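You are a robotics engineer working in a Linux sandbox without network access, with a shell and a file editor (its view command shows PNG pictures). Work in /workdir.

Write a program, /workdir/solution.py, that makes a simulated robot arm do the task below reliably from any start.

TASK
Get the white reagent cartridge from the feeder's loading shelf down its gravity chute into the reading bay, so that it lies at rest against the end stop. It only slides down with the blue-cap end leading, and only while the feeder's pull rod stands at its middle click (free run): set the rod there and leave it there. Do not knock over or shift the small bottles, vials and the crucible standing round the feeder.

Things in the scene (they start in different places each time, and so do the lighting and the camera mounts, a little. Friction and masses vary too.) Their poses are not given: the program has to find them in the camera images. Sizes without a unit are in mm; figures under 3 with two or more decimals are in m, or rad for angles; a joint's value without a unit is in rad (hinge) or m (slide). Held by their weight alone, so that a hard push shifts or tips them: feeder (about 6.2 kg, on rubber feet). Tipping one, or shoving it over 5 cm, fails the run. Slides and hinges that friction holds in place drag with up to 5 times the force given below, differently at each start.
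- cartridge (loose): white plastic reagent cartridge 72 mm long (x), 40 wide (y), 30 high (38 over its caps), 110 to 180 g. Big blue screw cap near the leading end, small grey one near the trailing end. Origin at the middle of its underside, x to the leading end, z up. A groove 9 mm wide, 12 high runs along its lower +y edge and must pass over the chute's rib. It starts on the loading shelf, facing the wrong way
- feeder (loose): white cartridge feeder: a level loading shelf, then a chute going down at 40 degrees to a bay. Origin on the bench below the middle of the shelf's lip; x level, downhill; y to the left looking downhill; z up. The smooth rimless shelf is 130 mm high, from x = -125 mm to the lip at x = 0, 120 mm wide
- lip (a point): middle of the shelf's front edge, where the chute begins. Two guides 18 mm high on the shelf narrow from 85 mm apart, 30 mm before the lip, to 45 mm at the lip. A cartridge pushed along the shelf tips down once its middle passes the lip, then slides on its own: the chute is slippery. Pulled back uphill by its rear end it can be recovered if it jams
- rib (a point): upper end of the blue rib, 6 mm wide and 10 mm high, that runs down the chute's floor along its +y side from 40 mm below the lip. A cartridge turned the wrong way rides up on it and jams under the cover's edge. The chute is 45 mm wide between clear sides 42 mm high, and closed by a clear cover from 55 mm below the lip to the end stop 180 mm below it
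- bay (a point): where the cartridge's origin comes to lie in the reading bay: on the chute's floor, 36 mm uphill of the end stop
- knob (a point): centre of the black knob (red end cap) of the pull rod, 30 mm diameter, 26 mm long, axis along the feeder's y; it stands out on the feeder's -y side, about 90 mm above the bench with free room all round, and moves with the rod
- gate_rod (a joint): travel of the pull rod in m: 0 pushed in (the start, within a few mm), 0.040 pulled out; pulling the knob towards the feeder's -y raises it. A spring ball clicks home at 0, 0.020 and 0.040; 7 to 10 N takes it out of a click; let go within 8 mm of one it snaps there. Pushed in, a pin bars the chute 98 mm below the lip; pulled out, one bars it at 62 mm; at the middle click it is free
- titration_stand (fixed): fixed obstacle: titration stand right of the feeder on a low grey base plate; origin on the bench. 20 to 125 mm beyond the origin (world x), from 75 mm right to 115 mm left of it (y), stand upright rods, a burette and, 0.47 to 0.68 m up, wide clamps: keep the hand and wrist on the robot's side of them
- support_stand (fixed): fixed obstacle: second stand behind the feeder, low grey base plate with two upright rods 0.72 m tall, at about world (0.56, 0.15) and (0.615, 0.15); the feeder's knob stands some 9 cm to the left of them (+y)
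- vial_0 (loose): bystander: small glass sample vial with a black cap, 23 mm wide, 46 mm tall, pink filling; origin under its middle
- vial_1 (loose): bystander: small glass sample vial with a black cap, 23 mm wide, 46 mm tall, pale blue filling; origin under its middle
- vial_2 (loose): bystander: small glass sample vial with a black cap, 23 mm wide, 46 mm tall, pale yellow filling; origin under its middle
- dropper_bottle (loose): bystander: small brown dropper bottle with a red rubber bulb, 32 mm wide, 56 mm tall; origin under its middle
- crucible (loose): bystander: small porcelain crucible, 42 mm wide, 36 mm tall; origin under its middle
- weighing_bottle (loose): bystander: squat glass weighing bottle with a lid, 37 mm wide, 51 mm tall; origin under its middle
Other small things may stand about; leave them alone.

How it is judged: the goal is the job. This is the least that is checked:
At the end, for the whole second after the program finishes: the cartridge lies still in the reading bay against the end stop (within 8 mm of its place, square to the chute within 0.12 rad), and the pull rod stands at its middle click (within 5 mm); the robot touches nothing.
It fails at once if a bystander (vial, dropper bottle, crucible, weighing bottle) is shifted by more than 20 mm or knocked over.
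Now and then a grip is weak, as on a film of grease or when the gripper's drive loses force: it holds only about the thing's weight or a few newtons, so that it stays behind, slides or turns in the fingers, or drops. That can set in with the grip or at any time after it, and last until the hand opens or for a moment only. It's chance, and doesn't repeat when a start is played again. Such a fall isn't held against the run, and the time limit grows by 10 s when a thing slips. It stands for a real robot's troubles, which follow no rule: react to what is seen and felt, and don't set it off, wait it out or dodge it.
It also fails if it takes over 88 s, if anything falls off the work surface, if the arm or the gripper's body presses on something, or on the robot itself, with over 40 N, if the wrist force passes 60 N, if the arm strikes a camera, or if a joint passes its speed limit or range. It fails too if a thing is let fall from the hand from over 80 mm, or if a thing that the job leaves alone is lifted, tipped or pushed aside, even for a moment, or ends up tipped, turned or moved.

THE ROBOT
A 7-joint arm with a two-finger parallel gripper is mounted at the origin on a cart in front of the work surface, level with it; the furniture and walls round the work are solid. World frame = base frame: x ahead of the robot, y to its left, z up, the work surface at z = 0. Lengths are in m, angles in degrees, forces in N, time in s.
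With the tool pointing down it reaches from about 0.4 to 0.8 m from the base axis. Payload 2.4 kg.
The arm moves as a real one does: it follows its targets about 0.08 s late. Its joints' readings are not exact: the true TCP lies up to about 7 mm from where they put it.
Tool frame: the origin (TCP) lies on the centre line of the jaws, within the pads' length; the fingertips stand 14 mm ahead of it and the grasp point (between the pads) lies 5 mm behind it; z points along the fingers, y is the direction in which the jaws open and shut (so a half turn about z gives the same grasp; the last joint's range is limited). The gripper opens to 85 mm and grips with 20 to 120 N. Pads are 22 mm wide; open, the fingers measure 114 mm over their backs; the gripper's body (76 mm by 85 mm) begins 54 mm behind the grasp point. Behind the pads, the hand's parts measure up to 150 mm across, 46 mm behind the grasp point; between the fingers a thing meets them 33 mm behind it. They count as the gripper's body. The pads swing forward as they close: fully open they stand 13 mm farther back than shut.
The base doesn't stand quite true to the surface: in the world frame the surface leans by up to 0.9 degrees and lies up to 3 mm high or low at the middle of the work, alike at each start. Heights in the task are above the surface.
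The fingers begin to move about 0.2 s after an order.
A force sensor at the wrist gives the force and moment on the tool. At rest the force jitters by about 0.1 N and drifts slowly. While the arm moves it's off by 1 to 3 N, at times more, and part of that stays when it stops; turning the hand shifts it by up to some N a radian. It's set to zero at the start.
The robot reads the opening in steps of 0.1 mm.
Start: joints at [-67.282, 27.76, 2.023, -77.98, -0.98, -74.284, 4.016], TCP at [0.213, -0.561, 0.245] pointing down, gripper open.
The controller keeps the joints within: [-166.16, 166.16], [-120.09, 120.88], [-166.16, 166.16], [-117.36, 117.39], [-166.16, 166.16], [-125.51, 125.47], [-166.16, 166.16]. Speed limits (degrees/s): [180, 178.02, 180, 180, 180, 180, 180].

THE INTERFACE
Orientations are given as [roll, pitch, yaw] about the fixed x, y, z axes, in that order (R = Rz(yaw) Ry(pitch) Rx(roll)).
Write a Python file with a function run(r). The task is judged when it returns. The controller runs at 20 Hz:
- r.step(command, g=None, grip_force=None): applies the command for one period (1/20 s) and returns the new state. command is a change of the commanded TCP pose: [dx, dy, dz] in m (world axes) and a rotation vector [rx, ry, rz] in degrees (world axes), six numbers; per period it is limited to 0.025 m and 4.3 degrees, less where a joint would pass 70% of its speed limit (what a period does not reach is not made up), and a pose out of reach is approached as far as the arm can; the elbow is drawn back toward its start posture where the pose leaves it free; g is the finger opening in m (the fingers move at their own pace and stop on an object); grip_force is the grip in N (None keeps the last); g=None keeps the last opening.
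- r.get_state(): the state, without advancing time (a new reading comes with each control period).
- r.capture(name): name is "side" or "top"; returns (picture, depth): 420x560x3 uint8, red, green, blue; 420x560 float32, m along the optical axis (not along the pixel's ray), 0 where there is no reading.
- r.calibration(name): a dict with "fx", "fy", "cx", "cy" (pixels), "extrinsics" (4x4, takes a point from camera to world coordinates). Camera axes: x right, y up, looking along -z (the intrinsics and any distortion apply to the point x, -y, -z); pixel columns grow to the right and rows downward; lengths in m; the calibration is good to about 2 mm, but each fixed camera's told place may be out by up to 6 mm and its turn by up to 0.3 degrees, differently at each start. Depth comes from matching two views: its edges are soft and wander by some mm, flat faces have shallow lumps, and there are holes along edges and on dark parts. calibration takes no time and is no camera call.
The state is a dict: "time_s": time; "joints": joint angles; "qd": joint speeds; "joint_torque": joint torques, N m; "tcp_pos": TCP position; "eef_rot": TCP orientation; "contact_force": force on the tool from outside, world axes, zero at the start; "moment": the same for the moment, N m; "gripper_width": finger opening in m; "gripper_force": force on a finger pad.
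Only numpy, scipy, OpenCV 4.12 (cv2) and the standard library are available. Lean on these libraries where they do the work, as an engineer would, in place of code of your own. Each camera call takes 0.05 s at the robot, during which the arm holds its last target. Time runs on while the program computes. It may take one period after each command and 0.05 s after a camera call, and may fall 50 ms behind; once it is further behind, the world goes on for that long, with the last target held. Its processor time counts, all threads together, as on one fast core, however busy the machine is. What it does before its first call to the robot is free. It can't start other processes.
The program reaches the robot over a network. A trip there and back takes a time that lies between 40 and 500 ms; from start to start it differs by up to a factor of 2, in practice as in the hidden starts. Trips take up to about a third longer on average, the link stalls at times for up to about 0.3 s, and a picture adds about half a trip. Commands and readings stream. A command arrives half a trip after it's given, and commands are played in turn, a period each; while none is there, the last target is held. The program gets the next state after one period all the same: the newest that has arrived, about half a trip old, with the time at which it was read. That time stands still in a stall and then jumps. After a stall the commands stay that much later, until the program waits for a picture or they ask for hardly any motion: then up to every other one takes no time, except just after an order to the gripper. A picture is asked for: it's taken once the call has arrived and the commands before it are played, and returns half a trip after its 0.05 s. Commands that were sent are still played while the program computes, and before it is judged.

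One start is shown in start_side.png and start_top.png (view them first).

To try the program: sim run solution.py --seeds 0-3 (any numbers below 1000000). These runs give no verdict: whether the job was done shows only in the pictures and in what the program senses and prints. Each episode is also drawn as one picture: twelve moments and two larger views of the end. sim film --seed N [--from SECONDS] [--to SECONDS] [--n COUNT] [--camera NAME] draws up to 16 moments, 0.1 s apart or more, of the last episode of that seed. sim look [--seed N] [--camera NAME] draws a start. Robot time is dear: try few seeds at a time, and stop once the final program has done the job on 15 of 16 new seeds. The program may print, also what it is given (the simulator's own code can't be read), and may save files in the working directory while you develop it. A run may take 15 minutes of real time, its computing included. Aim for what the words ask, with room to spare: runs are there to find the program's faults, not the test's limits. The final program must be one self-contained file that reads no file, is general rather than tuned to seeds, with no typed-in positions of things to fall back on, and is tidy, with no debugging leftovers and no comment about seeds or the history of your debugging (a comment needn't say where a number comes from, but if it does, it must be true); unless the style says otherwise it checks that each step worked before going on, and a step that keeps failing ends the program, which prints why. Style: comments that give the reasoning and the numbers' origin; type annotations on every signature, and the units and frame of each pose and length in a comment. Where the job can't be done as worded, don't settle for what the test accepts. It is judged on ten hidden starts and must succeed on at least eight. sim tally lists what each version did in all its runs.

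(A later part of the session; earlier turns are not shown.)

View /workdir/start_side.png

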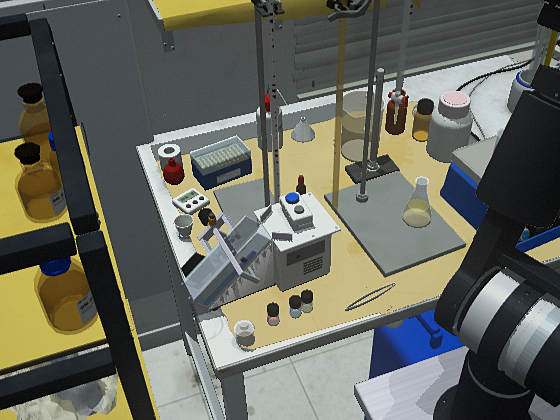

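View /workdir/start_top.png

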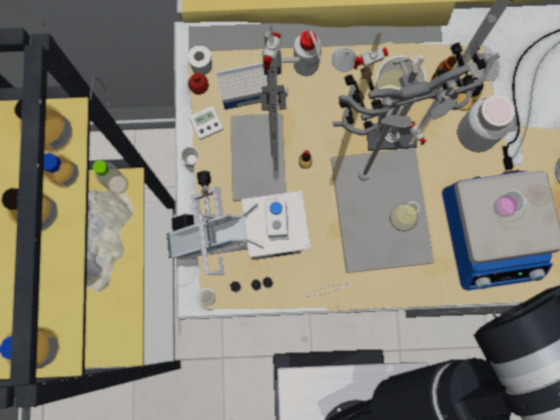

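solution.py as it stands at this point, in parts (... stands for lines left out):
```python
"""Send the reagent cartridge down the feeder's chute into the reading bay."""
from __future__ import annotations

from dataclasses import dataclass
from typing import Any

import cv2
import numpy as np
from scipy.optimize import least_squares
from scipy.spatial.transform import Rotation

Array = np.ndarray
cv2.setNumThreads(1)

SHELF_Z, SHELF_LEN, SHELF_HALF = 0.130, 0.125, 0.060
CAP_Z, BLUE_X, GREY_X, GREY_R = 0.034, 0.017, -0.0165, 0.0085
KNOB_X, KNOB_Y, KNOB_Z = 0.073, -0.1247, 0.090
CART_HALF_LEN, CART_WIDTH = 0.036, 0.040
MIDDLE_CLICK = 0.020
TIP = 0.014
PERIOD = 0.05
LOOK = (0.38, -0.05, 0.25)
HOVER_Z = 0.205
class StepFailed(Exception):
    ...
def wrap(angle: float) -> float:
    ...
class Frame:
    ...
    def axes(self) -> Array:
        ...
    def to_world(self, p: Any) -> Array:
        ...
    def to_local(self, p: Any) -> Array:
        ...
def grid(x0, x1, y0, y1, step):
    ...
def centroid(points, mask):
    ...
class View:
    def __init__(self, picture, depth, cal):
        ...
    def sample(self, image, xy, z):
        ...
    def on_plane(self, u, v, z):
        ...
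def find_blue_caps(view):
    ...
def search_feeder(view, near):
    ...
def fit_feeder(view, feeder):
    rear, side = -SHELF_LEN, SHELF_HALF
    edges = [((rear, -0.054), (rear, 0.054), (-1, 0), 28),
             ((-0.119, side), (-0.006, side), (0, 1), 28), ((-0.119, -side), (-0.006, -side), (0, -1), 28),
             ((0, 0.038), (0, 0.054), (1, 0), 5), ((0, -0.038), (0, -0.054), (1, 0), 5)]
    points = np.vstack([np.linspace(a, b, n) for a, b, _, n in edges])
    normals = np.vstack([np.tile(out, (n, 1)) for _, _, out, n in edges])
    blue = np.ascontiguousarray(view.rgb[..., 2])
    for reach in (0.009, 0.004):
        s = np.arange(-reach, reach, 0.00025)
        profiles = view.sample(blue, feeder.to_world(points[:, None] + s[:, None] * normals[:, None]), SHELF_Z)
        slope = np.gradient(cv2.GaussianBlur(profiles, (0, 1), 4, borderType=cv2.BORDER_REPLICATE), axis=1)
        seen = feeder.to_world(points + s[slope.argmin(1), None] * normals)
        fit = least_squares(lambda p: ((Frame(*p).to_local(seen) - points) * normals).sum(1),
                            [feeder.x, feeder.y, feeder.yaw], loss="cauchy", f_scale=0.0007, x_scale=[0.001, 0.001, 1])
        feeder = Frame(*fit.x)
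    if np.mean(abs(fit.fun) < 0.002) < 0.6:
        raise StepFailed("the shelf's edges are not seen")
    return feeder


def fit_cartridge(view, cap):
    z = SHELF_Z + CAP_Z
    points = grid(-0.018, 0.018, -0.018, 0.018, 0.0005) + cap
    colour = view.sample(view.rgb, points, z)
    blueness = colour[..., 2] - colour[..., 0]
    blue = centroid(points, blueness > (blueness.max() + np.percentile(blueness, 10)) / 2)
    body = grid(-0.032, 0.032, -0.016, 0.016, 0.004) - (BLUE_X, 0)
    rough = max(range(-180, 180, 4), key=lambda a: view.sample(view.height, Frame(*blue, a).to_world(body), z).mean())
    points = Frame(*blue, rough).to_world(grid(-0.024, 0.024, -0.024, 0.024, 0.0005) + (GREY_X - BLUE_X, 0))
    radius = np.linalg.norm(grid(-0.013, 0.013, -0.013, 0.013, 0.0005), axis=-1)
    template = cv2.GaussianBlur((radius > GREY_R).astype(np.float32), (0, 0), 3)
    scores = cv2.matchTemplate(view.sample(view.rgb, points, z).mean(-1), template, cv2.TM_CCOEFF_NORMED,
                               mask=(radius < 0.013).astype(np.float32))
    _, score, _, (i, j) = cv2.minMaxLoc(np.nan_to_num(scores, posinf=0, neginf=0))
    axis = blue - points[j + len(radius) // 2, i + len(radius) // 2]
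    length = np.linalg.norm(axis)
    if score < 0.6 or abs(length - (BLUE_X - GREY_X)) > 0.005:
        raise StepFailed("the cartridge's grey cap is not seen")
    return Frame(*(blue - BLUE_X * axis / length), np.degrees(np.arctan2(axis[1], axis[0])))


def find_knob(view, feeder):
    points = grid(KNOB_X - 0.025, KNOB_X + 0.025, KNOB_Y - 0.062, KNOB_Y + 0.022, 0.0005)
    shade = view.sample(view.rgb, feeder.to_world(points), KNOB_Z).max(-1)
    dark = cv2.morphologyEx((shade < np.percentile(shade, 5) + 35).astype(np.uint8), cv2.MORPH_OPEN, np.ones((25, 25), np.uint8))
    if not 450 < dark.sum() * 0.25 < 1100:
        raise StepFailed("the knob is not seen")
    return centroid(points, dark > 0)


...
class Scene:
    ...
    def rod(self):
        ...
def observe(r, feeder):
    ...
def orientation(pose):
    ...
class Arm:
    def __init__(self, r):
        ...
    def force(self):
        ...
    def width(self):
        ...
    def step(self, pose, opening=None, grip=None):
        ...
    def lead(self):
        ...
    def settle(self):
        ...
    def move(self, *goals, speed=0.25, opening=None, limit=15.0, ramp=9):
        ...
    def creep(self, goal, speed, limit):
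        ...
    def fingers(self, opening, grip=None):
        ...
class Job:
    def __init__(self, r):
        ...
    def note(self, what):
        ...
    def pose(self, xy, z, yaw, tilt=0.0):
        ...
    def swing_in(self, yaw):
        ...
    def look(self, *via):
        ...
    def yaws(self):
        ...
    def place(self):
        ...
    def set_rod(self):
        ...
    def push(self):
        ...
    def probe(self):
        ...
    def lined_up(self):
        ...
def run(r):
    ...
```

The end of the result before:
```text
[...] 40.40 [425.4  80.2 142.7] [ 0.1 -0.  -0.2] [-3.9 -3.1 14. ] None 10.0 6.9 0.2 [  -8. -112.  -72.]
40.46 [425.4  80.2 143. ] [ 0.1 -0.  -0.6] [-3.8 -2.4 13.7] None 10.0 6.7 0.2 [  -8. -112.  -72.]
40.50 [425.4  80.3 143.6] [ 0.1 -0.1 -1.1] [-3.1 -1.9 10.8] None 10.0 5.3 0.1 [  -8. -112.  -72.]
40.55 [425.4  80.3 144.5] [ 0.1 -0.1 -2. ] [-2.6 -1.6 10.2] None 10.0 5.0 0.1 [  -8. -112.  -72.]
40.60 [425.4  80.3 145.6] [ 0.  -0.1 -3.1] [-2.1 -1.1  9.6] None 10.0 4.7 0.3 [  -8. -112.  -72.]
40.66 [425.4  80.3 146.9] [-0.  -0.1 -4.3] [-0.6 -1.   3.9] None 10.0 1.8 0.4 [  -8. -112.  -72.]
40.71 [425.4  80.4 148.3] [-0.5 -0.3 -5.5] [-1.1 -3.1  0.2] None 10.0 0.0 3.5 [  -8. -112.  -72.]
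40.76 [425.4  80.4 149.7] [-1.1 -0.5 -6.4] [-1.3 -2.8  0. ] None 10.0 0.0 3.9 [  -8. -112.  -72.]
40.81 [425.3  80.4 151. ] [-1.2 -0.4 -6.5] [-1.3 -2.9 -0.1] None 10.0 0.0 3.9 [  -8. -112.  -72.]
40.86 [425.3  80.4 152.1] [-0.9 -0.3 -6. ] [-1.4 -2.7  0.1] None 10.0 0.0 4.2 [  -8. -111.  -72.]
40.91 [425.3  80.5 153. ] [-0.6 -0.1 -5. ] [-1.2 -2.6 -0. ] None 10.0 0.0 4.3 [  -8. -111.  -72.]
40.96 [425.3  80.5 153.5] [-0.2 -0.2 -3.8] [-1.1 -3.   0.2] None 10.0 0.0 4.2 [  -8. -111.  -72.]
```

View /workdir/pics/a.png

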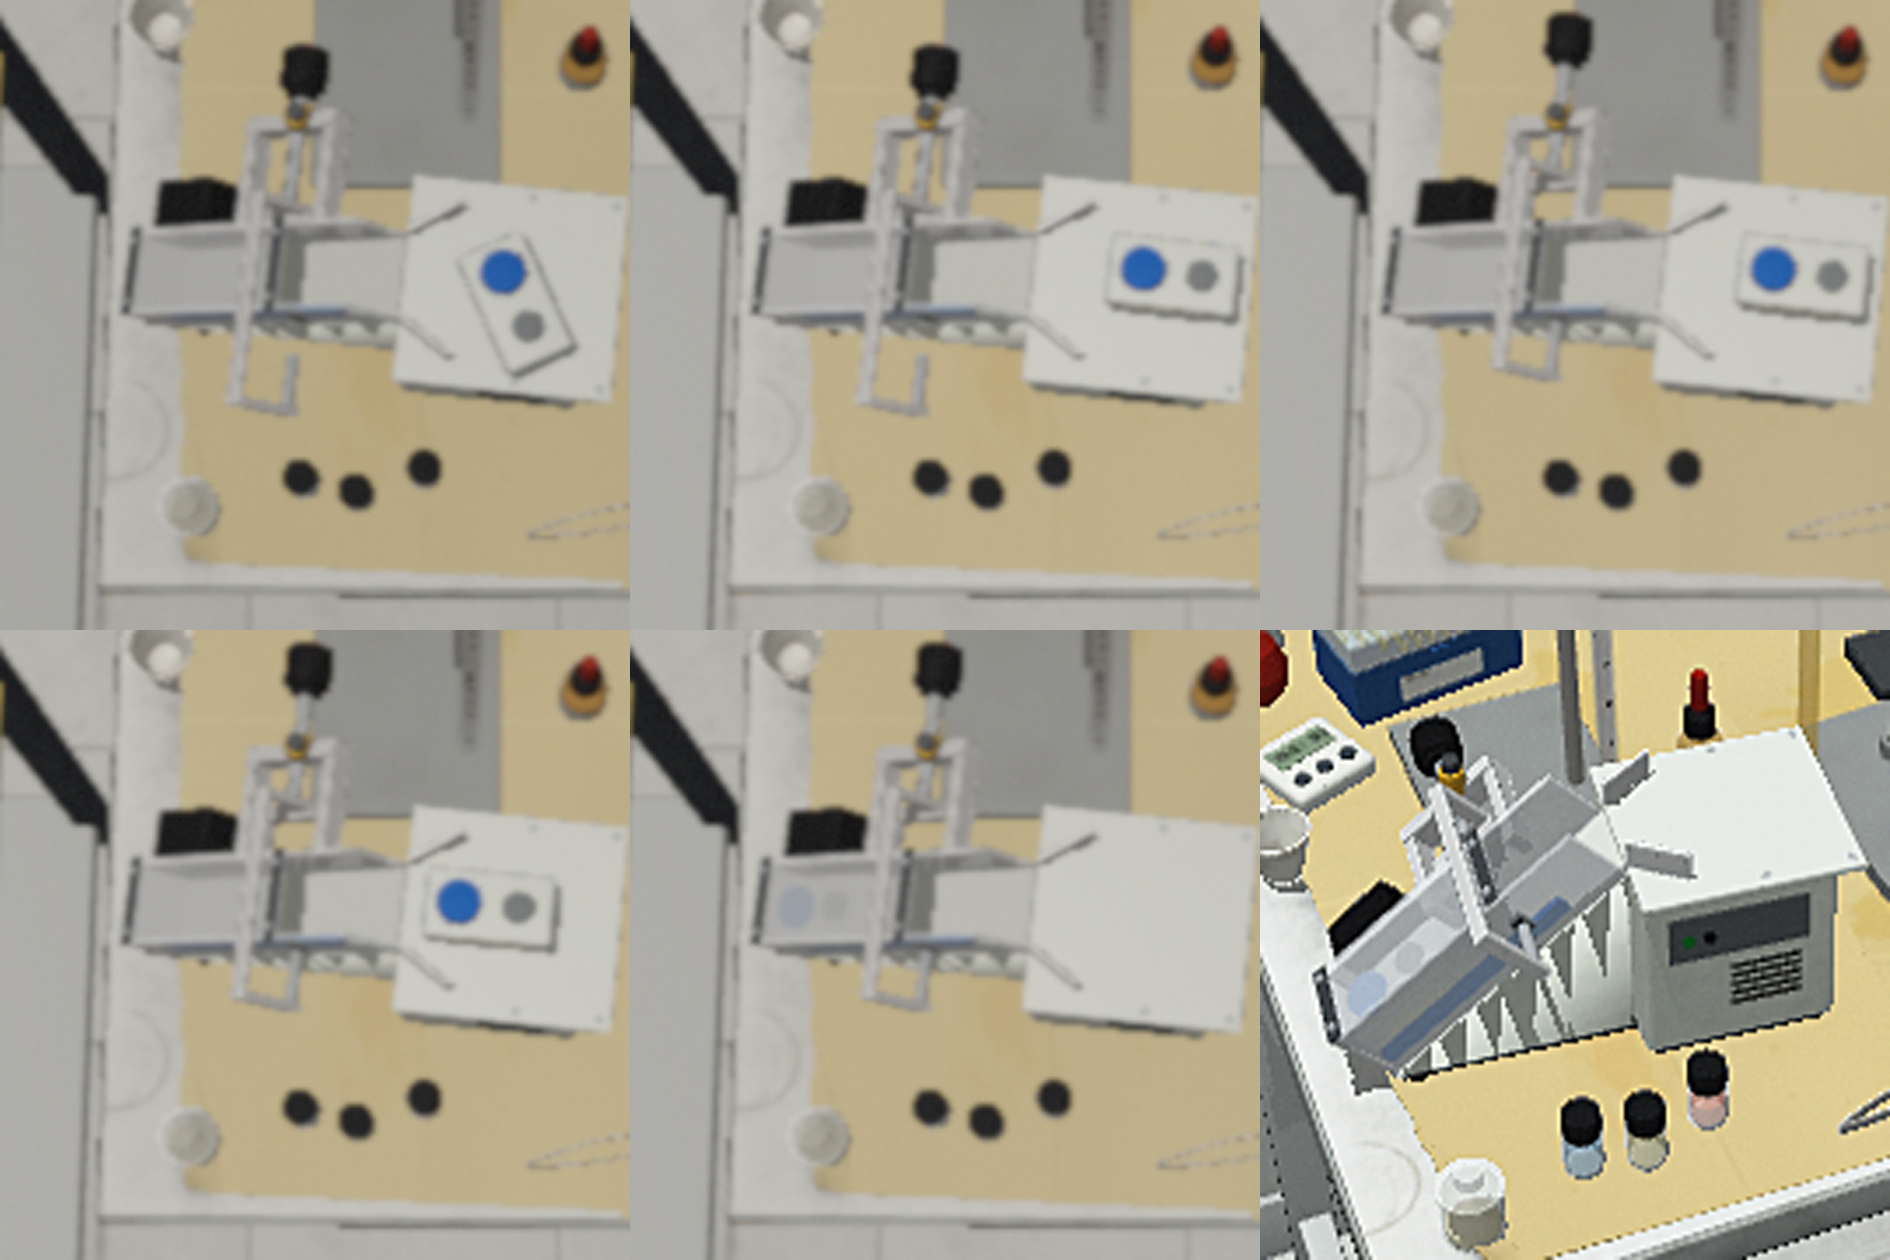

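```bash
cd /workdir; cat > solution.py <<'E'
"""Send the reagent cartridge down the feeder's chute into the reading bay.

The program looks with the top camera, picks the step that the picture calls for, does it, and
looks again, so every step is checked and a slipped grip simply leads to the step being redone:

1. Grip the cartridge, turn it blue cap first just above the shelf, and set it down. Where it then
   lies shows the offset between camera and arm (their errors add up to a centimetre or so, and
   the chute leaves only 2.5 mm a side), which is taken off every later target.
2. Grip the knob and pull the rod to its middle click.
3. Grip the cartridge again and line it up between the guides.
4. Push it over the lip with the fingertips, and see that it has arrived in the bay.

Lengths are in m, angles in degrees, forces in N, times in s. The frames are "world" (the robot's
base) and "feeder" (origin under the lip, x downhill, y to the left). Heights are world z.
"""
from __future__ import annotations

from collections import Counter
from collections.abc import Callable
from dataclasses import dataclass
from typing import Any

import cv2
import numpy as np
from numpy.typing import ArrayLike
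from scipy.optimize import least_squares
from scipy.spatial.transform import Rotation

Array = np.ndarray
cv2.setNumThreads(1)  # Processor time is counted over all threads, and the images are small.

# Sizes given with the task, m and degrees.
SHELF_Z, SHELF_LENGTH, SHELF_HALF_WIDTH = 0.130, 0.125, 0.060
GUIDE_HEIGHT = 0.018
CHUTE_SLOPE = 40.0
BAY_DISTANCE = 0.180 - 0.036  # The cartridge's origin in the bay, along the chute from the lip.
CART_HALF_LENGTH, CART_WIDTH, CART_HEIGHT, CAP_TOP = 0.036, 0.040, 0.030, 0.038
KNOB_Z, KNOB_DIAMETER, MIDDLE_CLICK = 0.090, 0.030, 0.020
FINGERTIP, PAD_HALF_WIDTH = 0.014, 0.011  # The fingertips stand this far ahead of the TCP.
PERIOD = 0.05  # s

# Sizes of the parts, measured in rectified top pictures, m.
BLUE_X, GREY_X = 0.017, -0.0165  # The caps' centres along the cartridge, from its origin.
GREY_RADIUS = 0.0085
KNOB_X, KNOB_Y = 0.0725, -0.1247  # The knob's centre with the rod pushed in, feeder frame.
CAP_Z = SHELF_Z + (CART_HEIGHT + CAP_TOP) / 2  # A cap's outline is centred at half its height.

# The arm, from a fit of its joint readings to its TCP readings, m.
SHOULDER_Z, WRIST_TO_TCP = 0.268, 0.300
FOLDED_REACH = 0.452  # Shoulder to wrist with the elbow 2 degrees short of its limit.

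# Working places. From LOOKOUT (TCP, world, m) the arm hides none of the feeder from the top
# camera, and the wrist is some 90 mm short of the titration stand's clamps.
LOOKOUT = (0.385, -0.05, 0.26)
HOVER_Z = SHELF_Z + CAP_TOP + FINGERTIP + 0.025  # TCP height that clears the caps by 25 mm.
# Fingertips 10 mm above the shelf: with the arm's 7 mm error they still miss it and still cover
# 13 mm of the cartridge's side.
WORK_Z = SHELF_Z + FINGERTIP + 0.010
# The cartridge's middle, feeder x, m. At TURN_X its corners (41 mm out) swing 20 mm clear of the
# guides. At READY_X its nose is between the guides and the open fingers are still behind them.
TURN_X, READY_X = -0.074, -0.050

MAX_TRIES = 4  # Of any one step.


class StepFailed(Exception):
    """The job cannot go on; the message says why."""


def wrap(angle: float) -> float:
    """An angle brought into -180..180 degrees."""
    return (angle + 180.0) % 360.0 - 180.0


@dataclass(frozen=True)
class Frame:
    """A level frame: its origin (m) and heading (degrees) in its parent frame."""

    x: float
    y: float
    yaw: float

    def axes(self) -> Array:
        """The frame's x and y directions, as columns, in the parent frame."""
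        c, s = np.cos(np.radians(self.yaw)), np.sin(np.radians(self.yaw))
        return np.array([[c, -s], [s, c]])

    def to_parent(self, xy: ArrayLike) -> Array:
        """Points (..., 2; m) of this frame, in the parent frame."""
        return np.asarray(xy) @ self.axes().T + (self.x, self.y)

    def to_local(self, xy: ArrayLike) -> Array:
        """Points (..., 2; m) of the parent frame, in this frame."""
        return (np.asarray(xy) - (self.x, self.y)) @ self.axes()


# ---------------------------------------------------------------------------------------- seeing


def grid(x0: float, x1: float, y0: float, y1: float, step: float) -> Array:
    """A rectangle of evenly spaced points (rows along y, columns along x, 2), m."""
    xs, ys = np.arange(x0, x1 + step / 2, step), np.arange(y0, y1 + step / 2, step)
    return np.stack(np.meshgrid(xs, ys), axis=-1)


class View:
    """One picture from the top camera.

    Its depth is too soft for fine work, so it only serves to tell things apart. Places come from
    the colour picture, projected onto the known heights of the parts.
    """

    def __init__(self, picture: Array, depth: Array, calibration: dict[str, Any]) -> None:
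        fx, fy, cx, cy = (calibration[key] for key in ("fx", "fy", "cx", "cy"))
        pose = np.array(calibration["extrinsics"])
        self.origin = pose[:3, 3]  # world, m
        intrinsics = np.array([[fx, 0, cx], [0, fy, cy], [0, 0, 1]])
        self.ray_to_pixel = intrinsics @ np.diag([1, -1, -1]) @ pose[:3, :3].T
        self.pixel_to_ray = np.linalg.inv(self.ray_to_pixel)
        self.rgb = picture.astype(np.float32)
        self.blueness = self.rgb[..., 2] - self.rgb[..., 0]
        v, u = np.ogrid[:depth.shape[0], :depth.shape[1]]
        per_u, per_v, constant = self.pixel_to_ray[2]
        z = self.origin[2] + depth * (per_u * u + per_v * v + constant)
        self.height = cv2.medianBlur(np.where(depth > 0, z, 0).astype(np.float32), 5)  # world z, m

    def sample(self, image: Array, xy: Array, z: float | Array) -> Array:
        """The image's values at points xy (rows, columns, 2) of height z; world, m."""
        points = np.dstack([xy, np.broadcast_to(z, xy.shape[:2])])
        pixels = (points - self.origin) @ self.ray_to_pixel.T
        pixels = (pixels[..., :2] / pixels[..., 2:]).astype(np.float32)
        return cv2.remap(image, pixels, None, cv2.INTER_LINEAR)

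    def on_plane(self, u: float, v: float, z: float) -> Array:
        """Where pixel (column u, row v) meets the level plane at height z; world xy, m."""
        ray = self.pixel_to_ray @ (u, v, 1.0)
        return (self.origin + ray * (z - self.origin[2]) / ray[2])[:2]


def find_blue_caps(view: View) -> list[Array]:
    """Round blue patches of the cap's size (23 mm) at its height on the shelf; world xy, m."""
    blue = (view.blueness > 50) & (abs(view.height - CAP_Z) < 0.018)
    _, _, stats, centres = cv2.connectedComponentsWithStats(blue.astype(np.uint8))
    pixel = np.linalg.norm(view.on_plane(1, 0, CAP_Z) - view.on_plane(0, 0, CAP_Z))  # m
    return [view.on_plane(*centre, CAP_Z)
            for (_, _, w, h, area), centre in zip(stats[1:], centres[1:])
            if min(w, h) * pixel > 0.017 and max(w, h) * pixel < 0.036 and area > 0.6 * w * h]


def search_feeder(view: View, caps: list[Array]) -> Frame:
    """The feeder's rough pose (world): its raised outline, sought at every heading round a cap."""
    step = 0.004
    cells = grid(-0.146, 0.062, -0.082, 0.082, step)  # Feeder frame: the shelf and a 20 mm rim.
    x, y = cells[..., 0], abs(cells[..., 1])
    solid = ((x > -SHELF_LENGTH) & (x < 0) & (y < SHELF_HALF_WIDTH)) | ((x >= 0) & (y < 0.025))
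    # Beside the chute, from 25 mm on, stands the rod's frame: those cells do not count.
    template = np.where(solid, 1, np.where(x > 0.025, 0, -1)).astype(np.float32)
    raised = np.where(view.height > SHELF_Z / 2, 1, -1).astype(np.float32)
    area = grid(-0.146, 0.186, -0.142, 0.142, step)  # Allows for a cap anywhere on the shelf.
    best, best_score = None, 0.7 * abs(template).sum()  # The feeder scores about 0.9.
    for cap in caps:
        for yaw in range(-180, 180, 4):
            frame = Frame(*cap, yaw)
            patch = view.sample(raised, frame.to_parent(area), SHELF_Z)
            _, score, _, (i, j) = cv2.minMaxLoc(cv2.matchTemplate(patch, template, cv2.TM_CCORR))
            if score > best_score:
                best, best_score = Frame(*frame.to_parent(area[j, i] - cells[0, 0]), yaw), score
    if best is None:
        raise StepFailed("no feeder with a cartridge on its shelf is seen")
    return best


def fit_feeder(view: View, feeder: Frame) -> Frame:
    """The feeder's pose (world), refined from a rough one by fitting the shelf's edges."""
    rear, side = -SHELF_LENGTH, SHELF_HALF_WIDTH
    edges = [  # Feeder frame: from, to (m; clear of corners and chute), outward normal, samples.
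        ((rear, -0.054), (rear, 0.054), (-1, 0), 28),
        ((-0.119, side), (-0.006, side), (0, 1), 28),
        ((-0.119, -side), (-0.006, -side), (0, -1), 28),
        ((0, 0.038), (0, 0.054), (1, 0), 5),
        ((0, -0.038), (0, -0.054), (1, 0), 5),
    ]
    points = np.vstack([np.linspace(a, b, n) for a, b, _, n in edges])
    normals = np.vstack([np.tile(normal, (n, 1)) for _, _, normal, n in edges])
    # The white shelf stands out from the yellow bench best in the blue channel.
    channel = np.ascontiguousarray(view.rgb[..., 2])
    for reach in (0.009, 0.004):
        across = np.arange(-reach, reach, 0.00025)
        lines = feeder.to_parent(points[:, None] + across[:, None] * normals[:, None])
        profiles = cv2.GaussianBlur(view.sample(channel, lines, SHELF_Z), (0, 1), 4,
                                    borderType=cv2.BORDER_REPLICATE)
        seen = lines[np.arange(len(lines)), np.gradient(profiles, axis=1).argmin(axis=1)]
        fit = least_squares(lambda p: ((Frame(*p).to_local(seen) - points) * normals).sum(axis=1),
                            [feeder.x, feeder.y, feeder.yaw],
                            loss="cauchy", f_scale=0.0007, x_scale=[0.001, 0.001, 1.0])
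        feeder = Frame(*fit.x)
    if np.mean(abs(fit.fun) < 0.002) < 0.6:
        raise StepFailed("the shelf's edges are not seen")
    return feeder


def fit_cartridge(view: View, feeder: Frame, cap: Array) -> Frame:
    """The cartridge's pose (feeder frame) from its two caps, given the blue one (world xy, m)."""
    step = 0.0005
    points = grid(-0.018, 0.018, -0.018, 0.018, step) + cap
    blueness = view.sample(view.blueness, points, CAP_Z)
    blue = points[blueness > (blueness.max() + np.percentile(blueness, 10)) / 2].mean(axis=0)

    # The raised body tells roughly which way the grey cap lies: shadows could pass for it.
    body = grid(-0.032, 0.032, -0.016, 0.016, 0.004) - (BLUE_X, 0)
    rough = max((Frame(*blue, yaw) for yaw in range(-180, 180, 4)),
                key=lambda frame: view.sample(view.height, frame.to_parent(body), CAP_Z).mean())
    points = rough.to_parent(grid(-0.024, 0.024, -0.024, 0.024, step) + (GREY_X - BLUE_X, 0))
    radius = np.linalg.norm(grid(-0.013, 0.013, -0.013, 0.013, step), axis=-1)
    dark_disc = cv2.GaussianBlur((radius > GREY_RADIUS).astype(np.float32), (0, 0), 3)
    scores = cv2.matchTemplate(view.sample(view.rgb, points, CAP_Z).mean(axis=-1), dark_disc,
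                               cv2.TM_CCOEFF_NORMED, mask=(radius < 0.013).astype(np.float32))
    _, score, _, (i, j) = cv2.minMaxLoc(np.nan_to_num(scores, posinf=0, neginf=0))
    axis = blue - points[j + len(radius) // 2, i + len(radius) // 2]
    length = np.linalg.norm(axis)
    if score < 0.6 or abs(length - (BLUE_X - GREY_X)) > 0.005:
        raise StepFailed("the cartridge's grey cap is not seen")
    yaw = np.degrees(np.arctan2(axis[1], axis[0]))
    return Frame(*feeder.to_local(blue - BLUE_X * axis / length), wrap(yaw - feeder.yaw))


def find_knob(view: View, feeder: Frame) -> Array:
    """The centre of the black knob, anywhere on the rod's travel; feeder xy, m."""
    step = 0.0005
    points = grid(KNOB_X - 0.025, KNOB_X + 0.025, KNOB_Y - 0.062, KNOB_Y + 0.022, step)
    shade = view.sample(view.rgb, feeder.to_parent(points), KNOB_Z).max(axis=-1)
    dark = (shade < np.percentile(shade, 5) + 35).astype(np.uint8)
    dark = cv2.morphologyEx(dark, cv2.MORPH_OPEN, np.ones((25, 25), np.uint8))  # Drops thin parts.
    if not 0.00045 < dark.sum() * step ** 2 < 0.0011:  # m^2; its outline is 30 by 26 mm.
        raise StepFailed("the knob is not seen")
    return points[dark > 0].mean(axis=0)


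def find_in_chute(view: View, feeder: Frame) -> float | None:
    """How far down the chute the cartridge's origin lies (m from the lip), or None if not seen.

    The cover leaves only a faint tint of the blue cap, so the chute's middle (clear of the blue
    rib) is searched for a cap-long stretch that is bluer than what lies just above and below it.
    """
    step, cap_cells, rim_cells = 0.001, 21, 7
    cells = grid(0.0, 0.184, -0.007, 0.007, step)  # Along the chute, across it.
    along, across = cells[..., 0], cells[..., 1]
    cos, sin = np.cos(np.radians(CHUTE_SLOPE)), np.sin(np.radians(CHUTE_SLOPE))
    xy = feeder.to_parent(np.dstack([along * cos + CAP_TOP * sin, across]))
    profile = view.sample(view.blueness, xy, SHELF_Z - along * sin + CAP_TOP * cos).mean(axis=0)
    windows = np.lib.stride_tricks.sliding_window_view(profile, cap_cells + 2 * rim_cells)
    rims = np.maximum(windows[:, :rim_cells].mean(axis=1), windows[:, -rim_cells:].mean(axis=1))
    contrast = windows[:, rim_cells:-rim_cells].mean(axis=1) - rims
    if contrast.max() < 6.0:
        return None
    return float(along[0, contrast.argmax() + rim_cells + cap_cells // 2] - BLUE_X)


@dataclass(frozen=True)
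class Scene:
    """What one picture shows."""

    feeder: Frame  # world
    knob: Array  # feeder xy, m
    cartridge: Frame | None  # Feeder frame; None unless it lies on the shelf.
    down_chute: float | None  # m from the lip; None unless it is seen in the chute.

    @property
    def rod(self) -> float:
        """The rod's travel, m."""
        return KNOB_Y - self.knob[1]

    def __str__(self) -> str:
        if c := self.cartridge:
            where = f"on the shelf at ({c.x * 1e3:.1f}, {c.y * 1e3:.1f}) mm, {c.yaw:.1f} degrees"
        elif self.down_chute is not None:
            where = f"{self.down_chute * 1e3:.0f} mm down the chute (bay: {BAY_DISTANCE * 1e3:.0f})"
        else:
            where = "not seen"
        return f"rod at {self.rod * 1e3:.1f} mm, cartridge {where}"


def read_scene(view: View, last_feeder: Frame | None) -> Scene:
    """Find everything in one picture. The feeder (world) is fitted anew in case it was nudged."""
    caps = find_blue_caps(view)
    feeder = fit_feeder(view, last_feeder or search_feeder(view, caps))
    knob = find_knob(view, feeder)
    for cap in caps:
        if np.linalg.norm(feeder.to_local(cap) + (SHELF_LENGTH / 2, 0)) < 0.09:
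            return Scene(feeder, knob, fit_cartridge(view, feeder, cap), None)
    return Scene(feeder, knob, None, find_in_chute(view, feeder))


def observe(r: Any, last_feeder: Frame | None) -> Scene:
    """Take a picture and read it; up to three, since depth holes come and go."""
    for _ in range(3):
        try:
            return read_scene(View(*r.capture("top"), r.calibration("top")), last_feeder)
        except StepFailed as failure:
            why = str(failure)
    raise StepFailed(why)


# ---------------------------------------------------------------------------------------- moving
#
# A "pose" is [x, y, z, yaw, tilt]: the TCP (world, m), the heading of the tool's x axis (world,
# degrees; the jaws shut across it), and the tool's tilt from straight down about that axis.


def orientation(pose: Array) -> Rotation:
    """The tool's orientation (world) at a pose.

    The shelf's rear lies at the inner edge of the arm's reach. Where the elbow would have to fold
    too far, the tool leans a degree or two, wrist outward.
    """
    x, y, z, yaw, tilt = pose
    radius = np.hypot(x, y)
    least = np.sqrt(max(FOLDED_REACH ** 2 - (z + WRIST_TO_TCP - SHOULDER_Z) ** 2, 0.0))
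    lean = max(least - radius, 0.0) / WRIST_TO_TCP  # rad
    return (Rotation.from_rotvec(lean * np.array([-y, x, 0.0]) / radius)
            * Rotation.from_euler("xyz", [180.0 + tilt, 0.0, yaw], degrees=True))


def shifted(pose: Array, by: ArrayLike) -> Array:
    """A pose moved by a vector (world, m)."""
    return pose + np.r_[by, 0.0, 0.0]


class Arm:
    """Moves the arm through poses, watching the wrist force."""

    def __init__(self, r: Any) -> None:
        self.r = r
        self.state = r.get_state()
        self.pose = np.r_[self.state["tcp_pos"], self.state["eef_rot"][2], 0.0]  # As commanded.
        self.rotation = self.read_rotation()  # As commanded.

    @property
    def force(self) -> Array:
        """The wrist force (world, N). It drifts, so only changes of it are used."""
        return np.array(self.state["contact_force"])

    @property
    def width(self) -> float:
        """The fingers' opening, m."""
        return self.state["gripper_width"]

    @property
    def lead(self) -> float:
        """How far the command is ahead of the TCP's last reading, m."""
        return float(np.linalg.norm(self.pose[:3] - self.state["tcp_pos"]))

    def read_rotation(self) -> Rotation:
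        """The tool's orientation as last read, world."""
        return Rotation.from_euler("xyz", self.state["eef_rot"], degrees=True)

    def step(self, pose: Array, opening: float | None = None, grip: float | None = None) -> None:
        """Command a nearby pose, and perhaps an opening (m) and a grip (N), for one period."""
        rotation = orientation(pose)
        turn = (rotation * self.rotation.inv()).as_rotvec(degrees=True)
        self.state = self.r.step(np.r_[pose[:3] - self.pose[:3], turn], opening, grip)
        self.pose, self.rotation = np.array(pose), rotation

    def settle(self) -> bool:
        """Wait up to 1.5 s for the arm to reach its command; say whether it did."""
        calm = 0
        for _ in range(30):
            self.step(self.pose)
            askew = np.degrees((self.rotation * self.read_rotation().inv()).magnitude())
            calm = calm + 1 if self.lead < 0.0015 and askew < 0.5 else 0
            if calm == 2:
                return True
        return False

    def glide(self, goals: list[Array], speed: float, opening: float | None = None,
              limit: float = 15.0, abort: Callable[[], bool] | None = None) -> bool:
        """Pass through poses at `speed` (m/s), rounding the corners.

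        Stops and returns False if the force changes by `limit` (N) or `abort` says so.
        """
        changes = []
        for start, goal in zip([self.pose, *goals], goals):
            change = goal - start
            # 70 degrees/s stays under the controller's cap of 4.3 degrees a period.
            time = max(np.linalg.norm(change[:3]) / speed, np.linalg.norm(change[3:]) / 70.0)
            n = int(time / PERIOD) + 1
            changes += [change / n] * n
        window = np.hanning(13)[1:-1]  # Spreads each change of speed over half a second.
        smooth = np.column_stack([np.convolve(axis, window / window.sum())
                                  for axis in np.transpose(changes)])
        rest = self.force
        for i, pose in enumerate(self.pose + np.cumsum(smooth, axis=0)):
            self.step(pose, opening if i == 0 else None)
            if np.linalg.norm(self.force - rest) > limit or (abort and abort()):
                return False
        return True

    def travel(self, goals: list[Array], opening: float | None = None, speed: float = 0.25) -> None:
        """Go through free space to the last of the poses, and make sure of being there."""
        for _ in range(3):
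            if not self.glide(goals, speed, opening):
                self.yield_to_contact()
                raise StepFailed("the hand met something where the way should be free")
            if self.settle():
                return
            # The controller drops what the joints' speeds don't allow: go on from the true pose.
            self.pose[:3], self.rotation = self.state["tcp_pos"], self.read_rotation()
            goals = goals[-1:]
        raise StepFailed(f"the arm cannot reach {goals[-1][:3].round(3)}")

    def yield_to_contact(self) -> None:
        """Take the command back to where the TCP was last read, which unloads a contact."""
        for pose in np.linspace(self.pose, np.r_[self.state["tcp_pos"], self.pose[3:]],
                                int(self.lead / 0.02) + 2)[1:]:
            self.step(pose)

    def creep(self, goal: Array, speed: float, limit: float, max_lead: float) -> bool:
        """Go straight to a pose at `speed` (m/s); False if the force changes by `limit` (N) first.

        The command waits whenever it is `max_lead` (m) ahead of the readings, so that a stalled
        link cannot drive the hand blindly into something.
        """
        rest = self.force
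        n = int(np.linalg.norm(goal[:3] - self.pose[:3]) / speed / PERIOD) + 1
        way = list(np.linspace(self.pose, goal, n + 1)[1:])
        for _ in range(2 * n + 20):
            self.step(way.pop(0) if way and self.lead < max_lead else self.pose)
            if np.linalg.norm(self.force - rest) > limit:
                break
            if not way and self.lead < 0.0012:
                return True
        self.yield_to_contact()
        return False

    def descend(self, goal: Array) -> bool:
        """Feel the way down to a pose; False if something is in the way.

        Downward the hand is stiff (about 8 N/mm, measured on the shelf) and a touch is answered
        some 0.25 s late, so the speed is kept to what leaves a touch at about 30 N.
        """
        return self.creep(goal, speed=0.015, limit=4.0, max_lead=0.0045)

    def set_fingers(self, opening: float, grip: float | None = None) -> None:
        """Order an opening (m) and grip (N); wait until the fingers are there or hold something."""
        self.step(self.pose, opening, grip)
        widths = []
        for _ in range(30):
            self.step(self.pose)
            widths.append(self.width)
            closing = self.width > opening
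            stopped = len(widths) > 9 and np.ptp(widths[-4:]) < 0.0003
            if abs(self.width - opening) < 0.002 or (closing and stopped
                                                     and self.state["gripper_force"] > 1.0):
                return


# --------------------------------------------------------------------------------------- the job


class Job:
    """The steps of the job. Each starts and ends with the hand empty at the lookout."""

    def __init__(self, r: Any) -> None:
        self.r = r
        self.arm = Arm(r)
        self.scene = observe(r, None)
        # Where the camera would see the TCP, less where the arm reads it; feeder xy, m.
        self.offset = np.zeros(2)
        self.offset_known = False
        # For coming down round the cartridge, m: 11 mm to spare a side, yet clear of the guides.
        self.opening = 0.062
        # Left behind the cartridge when the fingertips come down to push it, m.
        self.push_gap = 0.012

    def pose(self, xy: ArrayLike, z: float, yaw: float, tilt: float = 0.0) -> Array:
        """The pose that puts the TCP where the camera sees xy (feeder frame, m), at height z."""
        return np.r_[self.scene.feeder.to_parent(np.asarray(xy) - self.offset), z, yaw, tilt]

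    def grip_yaws(self) -> tuple[float, float]:
        """The tool's headings (world, degrees) for gripping the cartridge and for setting it down.

        Of the two equal grips, the one is taken whose turn keeps the last joint in mid-range.
        """
        turn = self.scene.cartridge.yaw
        end = self.scene.feeder.yaw - (180.0 if turn > 30.0 else 0.0)
        return end + turn, end

    def swing_in(self) -> None:
        """From the start to the lookout: above the hotplate, inside the titration stand."""
        radius, z = 0.39, 0.30  # Of the TCP's arc round the base, m.
        start, end = self.arm.pose, np.r_[LOOKOUT, self.grip_yaws()[0], 0.0]
        bearings = np.linspace(np.arctan2(start[1], start[0]), np.arctan2(end[1], end[0]), 6)
        yaws = np.linspace(start[3], end[3], 6)
        arc = [np.r_[radius * np.cos(bearing), radius * np.sin(bearing), z, yaw, 0.0]
               for bearing, yaw in zip(bearings[1:-1], yaws[1:-1])]
        self.arm.travel([*arc, end], speed=0.28)

    def leave_shelf(self) -> None:
        """Rise straight off the shelf, go to the lookout and look."""
        here = self.arm.pose
        self.arm.travel([np.r_[here[:2], HOVER_Z + 0.010, here[3:]], np.r_[LOOKOUT, here[3], 0.0]])
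        self.scene = observe(self.r, self.scene.feeder)

    def lower_to_shelf(self, xy: ArrayLike, yaw: float, opening: float) -> bool:
        """Bring the fingers down at xy (feeder frame, m); False if they are stopped on the way."""
        above = SHELF_Z + CART_HEIGHT + FINGERTIP + 0.008  # Clears the body despite the arm's error.
        self.arm.travel([self.pose(xy, HOVER_Z + 0.010, yaw), self.pose(xy, above, yaw)], opening)
        return self.arm.descend(self.pose(xy, WORK_Z, yaw))

    def holds_cartridge(self) -> bool:
        """Whether the pads lie flat on the cartridge's sides."""
        return abs(self.arm.width - CART_WIDTH) < 0.003

    def grip_cartridge(self, yaw: float) -> bool:
        """Grip the cartridge across its middle, the tool heading `yaw` (world, degrees)."""
        arm, cartridge = self.arm, self.scene.cartridge
        if not self.lower_to_shelf((cartridge.x, cartridge.y), yaw, self.opening):
            if arm.pose[2] - FINGERTIP - SHELF_Z > (GUIDE_HEIGHT + CART_HEIGHT) / 2:
                print("A finger met the cartridge's top; opening wider next time.")
                self.opening = 0.080
                return False
            # On a guide, the fingers are low enough to grip, once they have room to swing forward.
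            arm.travel([shifted(arm.pose, (0, 0, 0.004))], speed=0.03)
        arm.set_fingers(0.025, grip=40.0)
        return self.holds_cartridge()

    def carry_cartridge(self, x: float, yaw: float) -> bool:
        """Set the gripped cartridge down at (x, 0) (feeder frame, m), the tool heading `yaw`.

        It is lifted by only 4 mm, so that a failing grip cannot drop it anywhere but on the shelf.
        """
        arm, start = self.arm, self.arm.pose
        lifted = shifted(start, (0, 0, 0.004))
        # Most of the turn waits until the cartridge is at x, away from the guides.
        way = [lifted, self.pose((x, 0), lifted[2], start[3] + 0.15 * (yaw - start[3])),
               self.pose((x, 0), lifted[2], yaw)]
        carried = arm.glide(way, speed=0.04, abort=lambda: not self.holds_cartridge())
        if carried:
            arm.settle()
        else:
            print("The cartridge slipped or caught on the way; setting it down.")
            arm.yield_to_contact()
        arm.descend(np.r_[arm.pose[:2], start[2] + 0.0005, arm.pose[3:]])
        return carried and self.holds_cartridge()

    def place_cartridge(self) -> None:
        """Set the cartridge down square to the chute, and learn the offset from where it lands."""
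        before = self.scene.cartridge
        x = READY_X if self.offset_known and abs(before.yaw) < 20.0 else TURN_X
        grip_yaw, end_yaw = self.grip_yaws()
        placed = self.grip_cartridge(grip_yaw) and self.carry_cartridge(x, end_yaw)
        self.arm.set_fingers(float(np.clip(self.arm.width + 0.018, 0.058, 0.085)))
        self.leave_shelf()

        after = self.scene.cartridge
        if placed and after and abs(after.yaw) < 4.0:
            # The jaws centre the cartridge, so its miss across is the offset's remaining y.
            self.offset[1] += after.y
            if not self.offset_known:
                # Lengthwise it keeps the error of the grip, turned along with it:
                # miss = offset x (1 - cos turn) - offset y sin turn. Damped for small turns.
                gain, sin = 1 - np.cos(np.radians(before.yaw)), np.sin(np.radians(before.yaw))
                estimate = gain * (after.x - x + after.y * sin) / (gain ** 2 + 0.1)
                self.offset[0] = np.clip(estimate, -0.012, 0.012)
            self.offset_known = True

    def grip_knob(self) -> bool:
        """Close on the knob, giving way sideways so that one finger does not shove the feeder."""
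        arm, start, rest = self.arm, self.arm.pose, self.arm.force
        jaws = orientation(start).as_matrix()[:, 1]  # world
        for opening in np.maximum(np.arange(0.056, 0.008, -0.0012), 0.024):
            push = (arm.force - rest) @ jaws
            # m a period per N beyond the sensor's 1 N of drift: sideways the arm has about
            # 3 N/mm, and more gain than this would ring with the link's delay.
            give = 0.00006 * (push - np.clip(push, -1.0, 1.0))
            arm.step(shifted(arm.pose, give * jaws), opening, 20.0)
        arm.set_fingers(0.015, grip=60.0)
        if abs(arm.width - KNOB_DIAMETER) > 0.005:
            return False
        # The knob has centred the hand along the feeder's x, which measures that offset directly.
        self.offset[0] -= (arm.pose - start)[:2] @ self.scene.feeder.axes()[:, 0]
        return True

    def set_rod(self) -> None:
        """Move the rod to its middle click by the knob."""
        arm, feeder, knob = self.arm, self.scene.feeder, self.scene.knob
        # The knob is round, so the tool may tilt about it. With the wrist at world y = 0.32 m the
        # hand (75 mm to a side) clears the support stand at y = 0.15 m, and the wrist's housing
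        # (110 mm to the left) clears the bottle rack that the cameras show at y = 0.49 m.
        sine = np.clip((0.32 - feeder.to_parent(knob)[1]) / WRIST_TO_TCP, 0.0, 0.33)
        grasp = self.pose(knob, KNOB_Z, feeder.yaw - 90.0, -np.degrees(np.arcsin(sine)))
        back = -orientation(grasp).as_matrix()[:, 2]  # Up the tool, world.
        corner = np.r_[0.44, grasp[1], 0.23, grasp[3:]]  # The way round the stand's rods.
        arm.travel([corner, shifted(grasp, 0.12 * back), shifted(grasp, 0.025 * back)], 0.060)

        if arm.descend(grasp) and self.grip_knob():
            pull = -feeder.axes()[:, 1] * (MIDDLE_CLICK - self.scene.rod)  # world xy, m
            # Leaving a click takes about 13 N, which the arm builds up over some 5 mm of lead.
            if not arm.creep(shifted(arm.pose, np.r_[pull, 0.0]), speed=0.02, limit=35.0,
                             max_lead=0.014):
                print("The rod would not move freely.")
        else:
            print("The knob was not gripped.")
        arm.set_fingers(0.058)
        # On the way back the hand turns part of the way to the heading it needs at the shelf.
        arm.travel([shifted(arm.pose, 0.12 * back), corner, np.r_[LOOKOUT, feeder.yaw - 20.0, 0.0]])
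        self.scene = observe(self.r, feeder)

    def push_cartridge(self) -> None:
        """Push the cartridge over the lip with the sides of the fingertips."""
        yaw = self.scene.feeder.yaw
        behind = self.scene.cartridge.x - CART_HALF_LENGTH - PAD_HALF_WIDTH - self.push_gap
        # Fingers 10 mm apart touch at two places, which keeps the cartridge from slewing.
        if self.lower_to_shelf((behind, 0), yaw, opening=0.010):
            # It tips when its rear is 36 mm from the lip; going on to 18 mm leaves a wide margin.
            end = self.pose((-0.018 - PAD_HALF_WIDTH, 0), WORK_Z, yaw)
            if not self.arm.creep(end, speed=0.03, limit=8.0, max_lead=0.010):
                print("The cartridge caught while it was pushed.")
        else:
            print("The fingers met something behind the cartridge; leaving more room next time.")
            self.push_gap += 0.008
        self.leave_shelf()

    def wait_for_slide(self) -> None:
        """Give a cartridge that is not yet in the bay a second, and look again."""
        for _ in range(20):
            self.arm.step(self.arm.pose)
        self.scene = observe(self.r, self.scene.feeder)

    def next_step(self) -> Callable[[], None] | None:
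        """The step that the last picture calls for; None when the job is done."""
        cartridge, down_chute = self.scene.cartridge, self.scene.down_chute
        if cartridge and not self.offset_known:
            return self.place_cartridge
        if abs(self.scene.rod - MIDDLE_CLICK) > 0.003:
            return self.set_rod
        if cartridge:
            square = abs(cartridge.yaw) < 3.0 and abs(cartridge.y) < 0.002
            # With its nose past the lip the guides hold it straight, and leave no room to grip it.
            entered = cartridge.x > -CART_HALF_LENGTH and abs(cartridge.yaw) < 10.0
            ready = entered or (square and cartridge.x > READY_X - 0.012)
            return self.push_cartridge if ready else self.place_cartridge
        if down_chute is None or abs(down_chute - BAY_DISTANCE) > 0.006:
            return self.wait_for_slide
        return None

    def do(self) -> None:
        """Do the steps until the picture shows the job done, or one of them keeps failing."""
        print(f"At the start: {self.scene}.")
        self.swing_in()
        tries: Counter[str] = Counter()
        while step := self.next_step():
            name = step.__name__
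            tries[name] += 1
            if tries[name] > MAX_TRIES:
                raise StepFailed(f"{name} was tried {MAX_TRIES} times, and still: {self.scene}")
            step()
            print(f"After {name} ({self.arm.state['time_s']:.0f} s): {self.scene}.")


def run(r: Any) -> None:
    """Do the job with robot `r`, and print how it ended."""
    try:
        Job(r).do()
    except StepFailed as failure:
        print(f"Stopped: {failure}.")
    else:
        print("Done: the cartridge is in the bay and the rod at its middle click.")
E
cat > t.py <<'E'
import pickle,sys,numpy as np,time
import solution as S
np.set_printoptions(suppress=True,linewidth=170,precision=1)
for f in sys.argv[1:]:
  s0,log,caps,cal=pickle.load(open(f,'rb'));fd=None
  for n,t,o in caps:
    if n!='top':continue
    t0=time.process_time();V=S.View(*o,cal['top']);sc=S.read_scene(V,fd);fd=sc.feeder;print(sc,S.find_in_chute(V,fd),round(time.process_time()-t0,2))
  cells=S.grid(0.0,0.184,-0.007,0.007,.001);a,b=cells[...,0],cells[...,1];c,s=np.cos(np.radians(40)),np.sin(np.radians(40))
  print(V.sample(V.blueness,fd.to_parent(np.dstack([a*c+.038*s,b])),.13-a*s+.038*c).mean(0)[::2])
  q=np.array([abs(s['qd']) for _,_,s in log]);i=q.max(1).argmax();print('qd',log[i][2]['time_s'],q[i])
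E
python3 t.py data/r_23248.pk
```

```text
rod at -0.2 mm, cartridge on the shelf at (-65.6, 11.5) mm, -59.6 degrees None 0.71
rod at -0.2 mm, cartridge on the shelf at (-79.4, -5.2) mm, -1.3 degrees None 0.13
rod at 20.2 mm, cartridge on the shelf at (-79.3, -5.1) mm, -1.3 degrees None 0.1
rod at 20.2 mm, cartridge on the shelf at (-49.6, -0.8) mm, -0.2 degrees None 0.09
rod at 20.2 mm, cartridge 140 mm down the chute (bay: 144) 0.14 0.04
[-8.6 -8.5 -8.7 -8.5 -8.5 -8.6 -8.7 -8.7 -8.5 -8.6 -8.7 -8.9 -8.8 -8.6 -8.5 -8.6 -8.7 -8.5 -8.3 -8.6 -8.6 -7.6 -7.1 -6.7 -6.4 -6.3 -6.6 -6.7 -6.1 -5.2 -3.8 -2.3 -0.7
 -0.  -0.6 -1.8 -3.2 -4.3 -4.6 -4.5 -5.  -5.9 -5.9 -6.1 -6.2 -5.8 -5.3 -4.6 -4.2 -4.  -3.6 -3.8 -3.9 -4.  -4.1 -3.8 -3.4 -2.7 -2.5 -2.6 -2.9 -2.6 -2.4 -2.2 -2.5 -3.1
 -3.2 -3.1 -2.8 -1.8  0.7  4.1  7.8 10.3 11.4 11.8 12.2 12.1 12.  12.2 12.3 12.3 12.5 11.7  9.9  7.1  3.6  0.1 -2.4 -3.3 -3.3 -2.6 -2. ]
qd 14.725 [ 26.2   3.   18.3   0.9  19.3   6.8 120.9]
```

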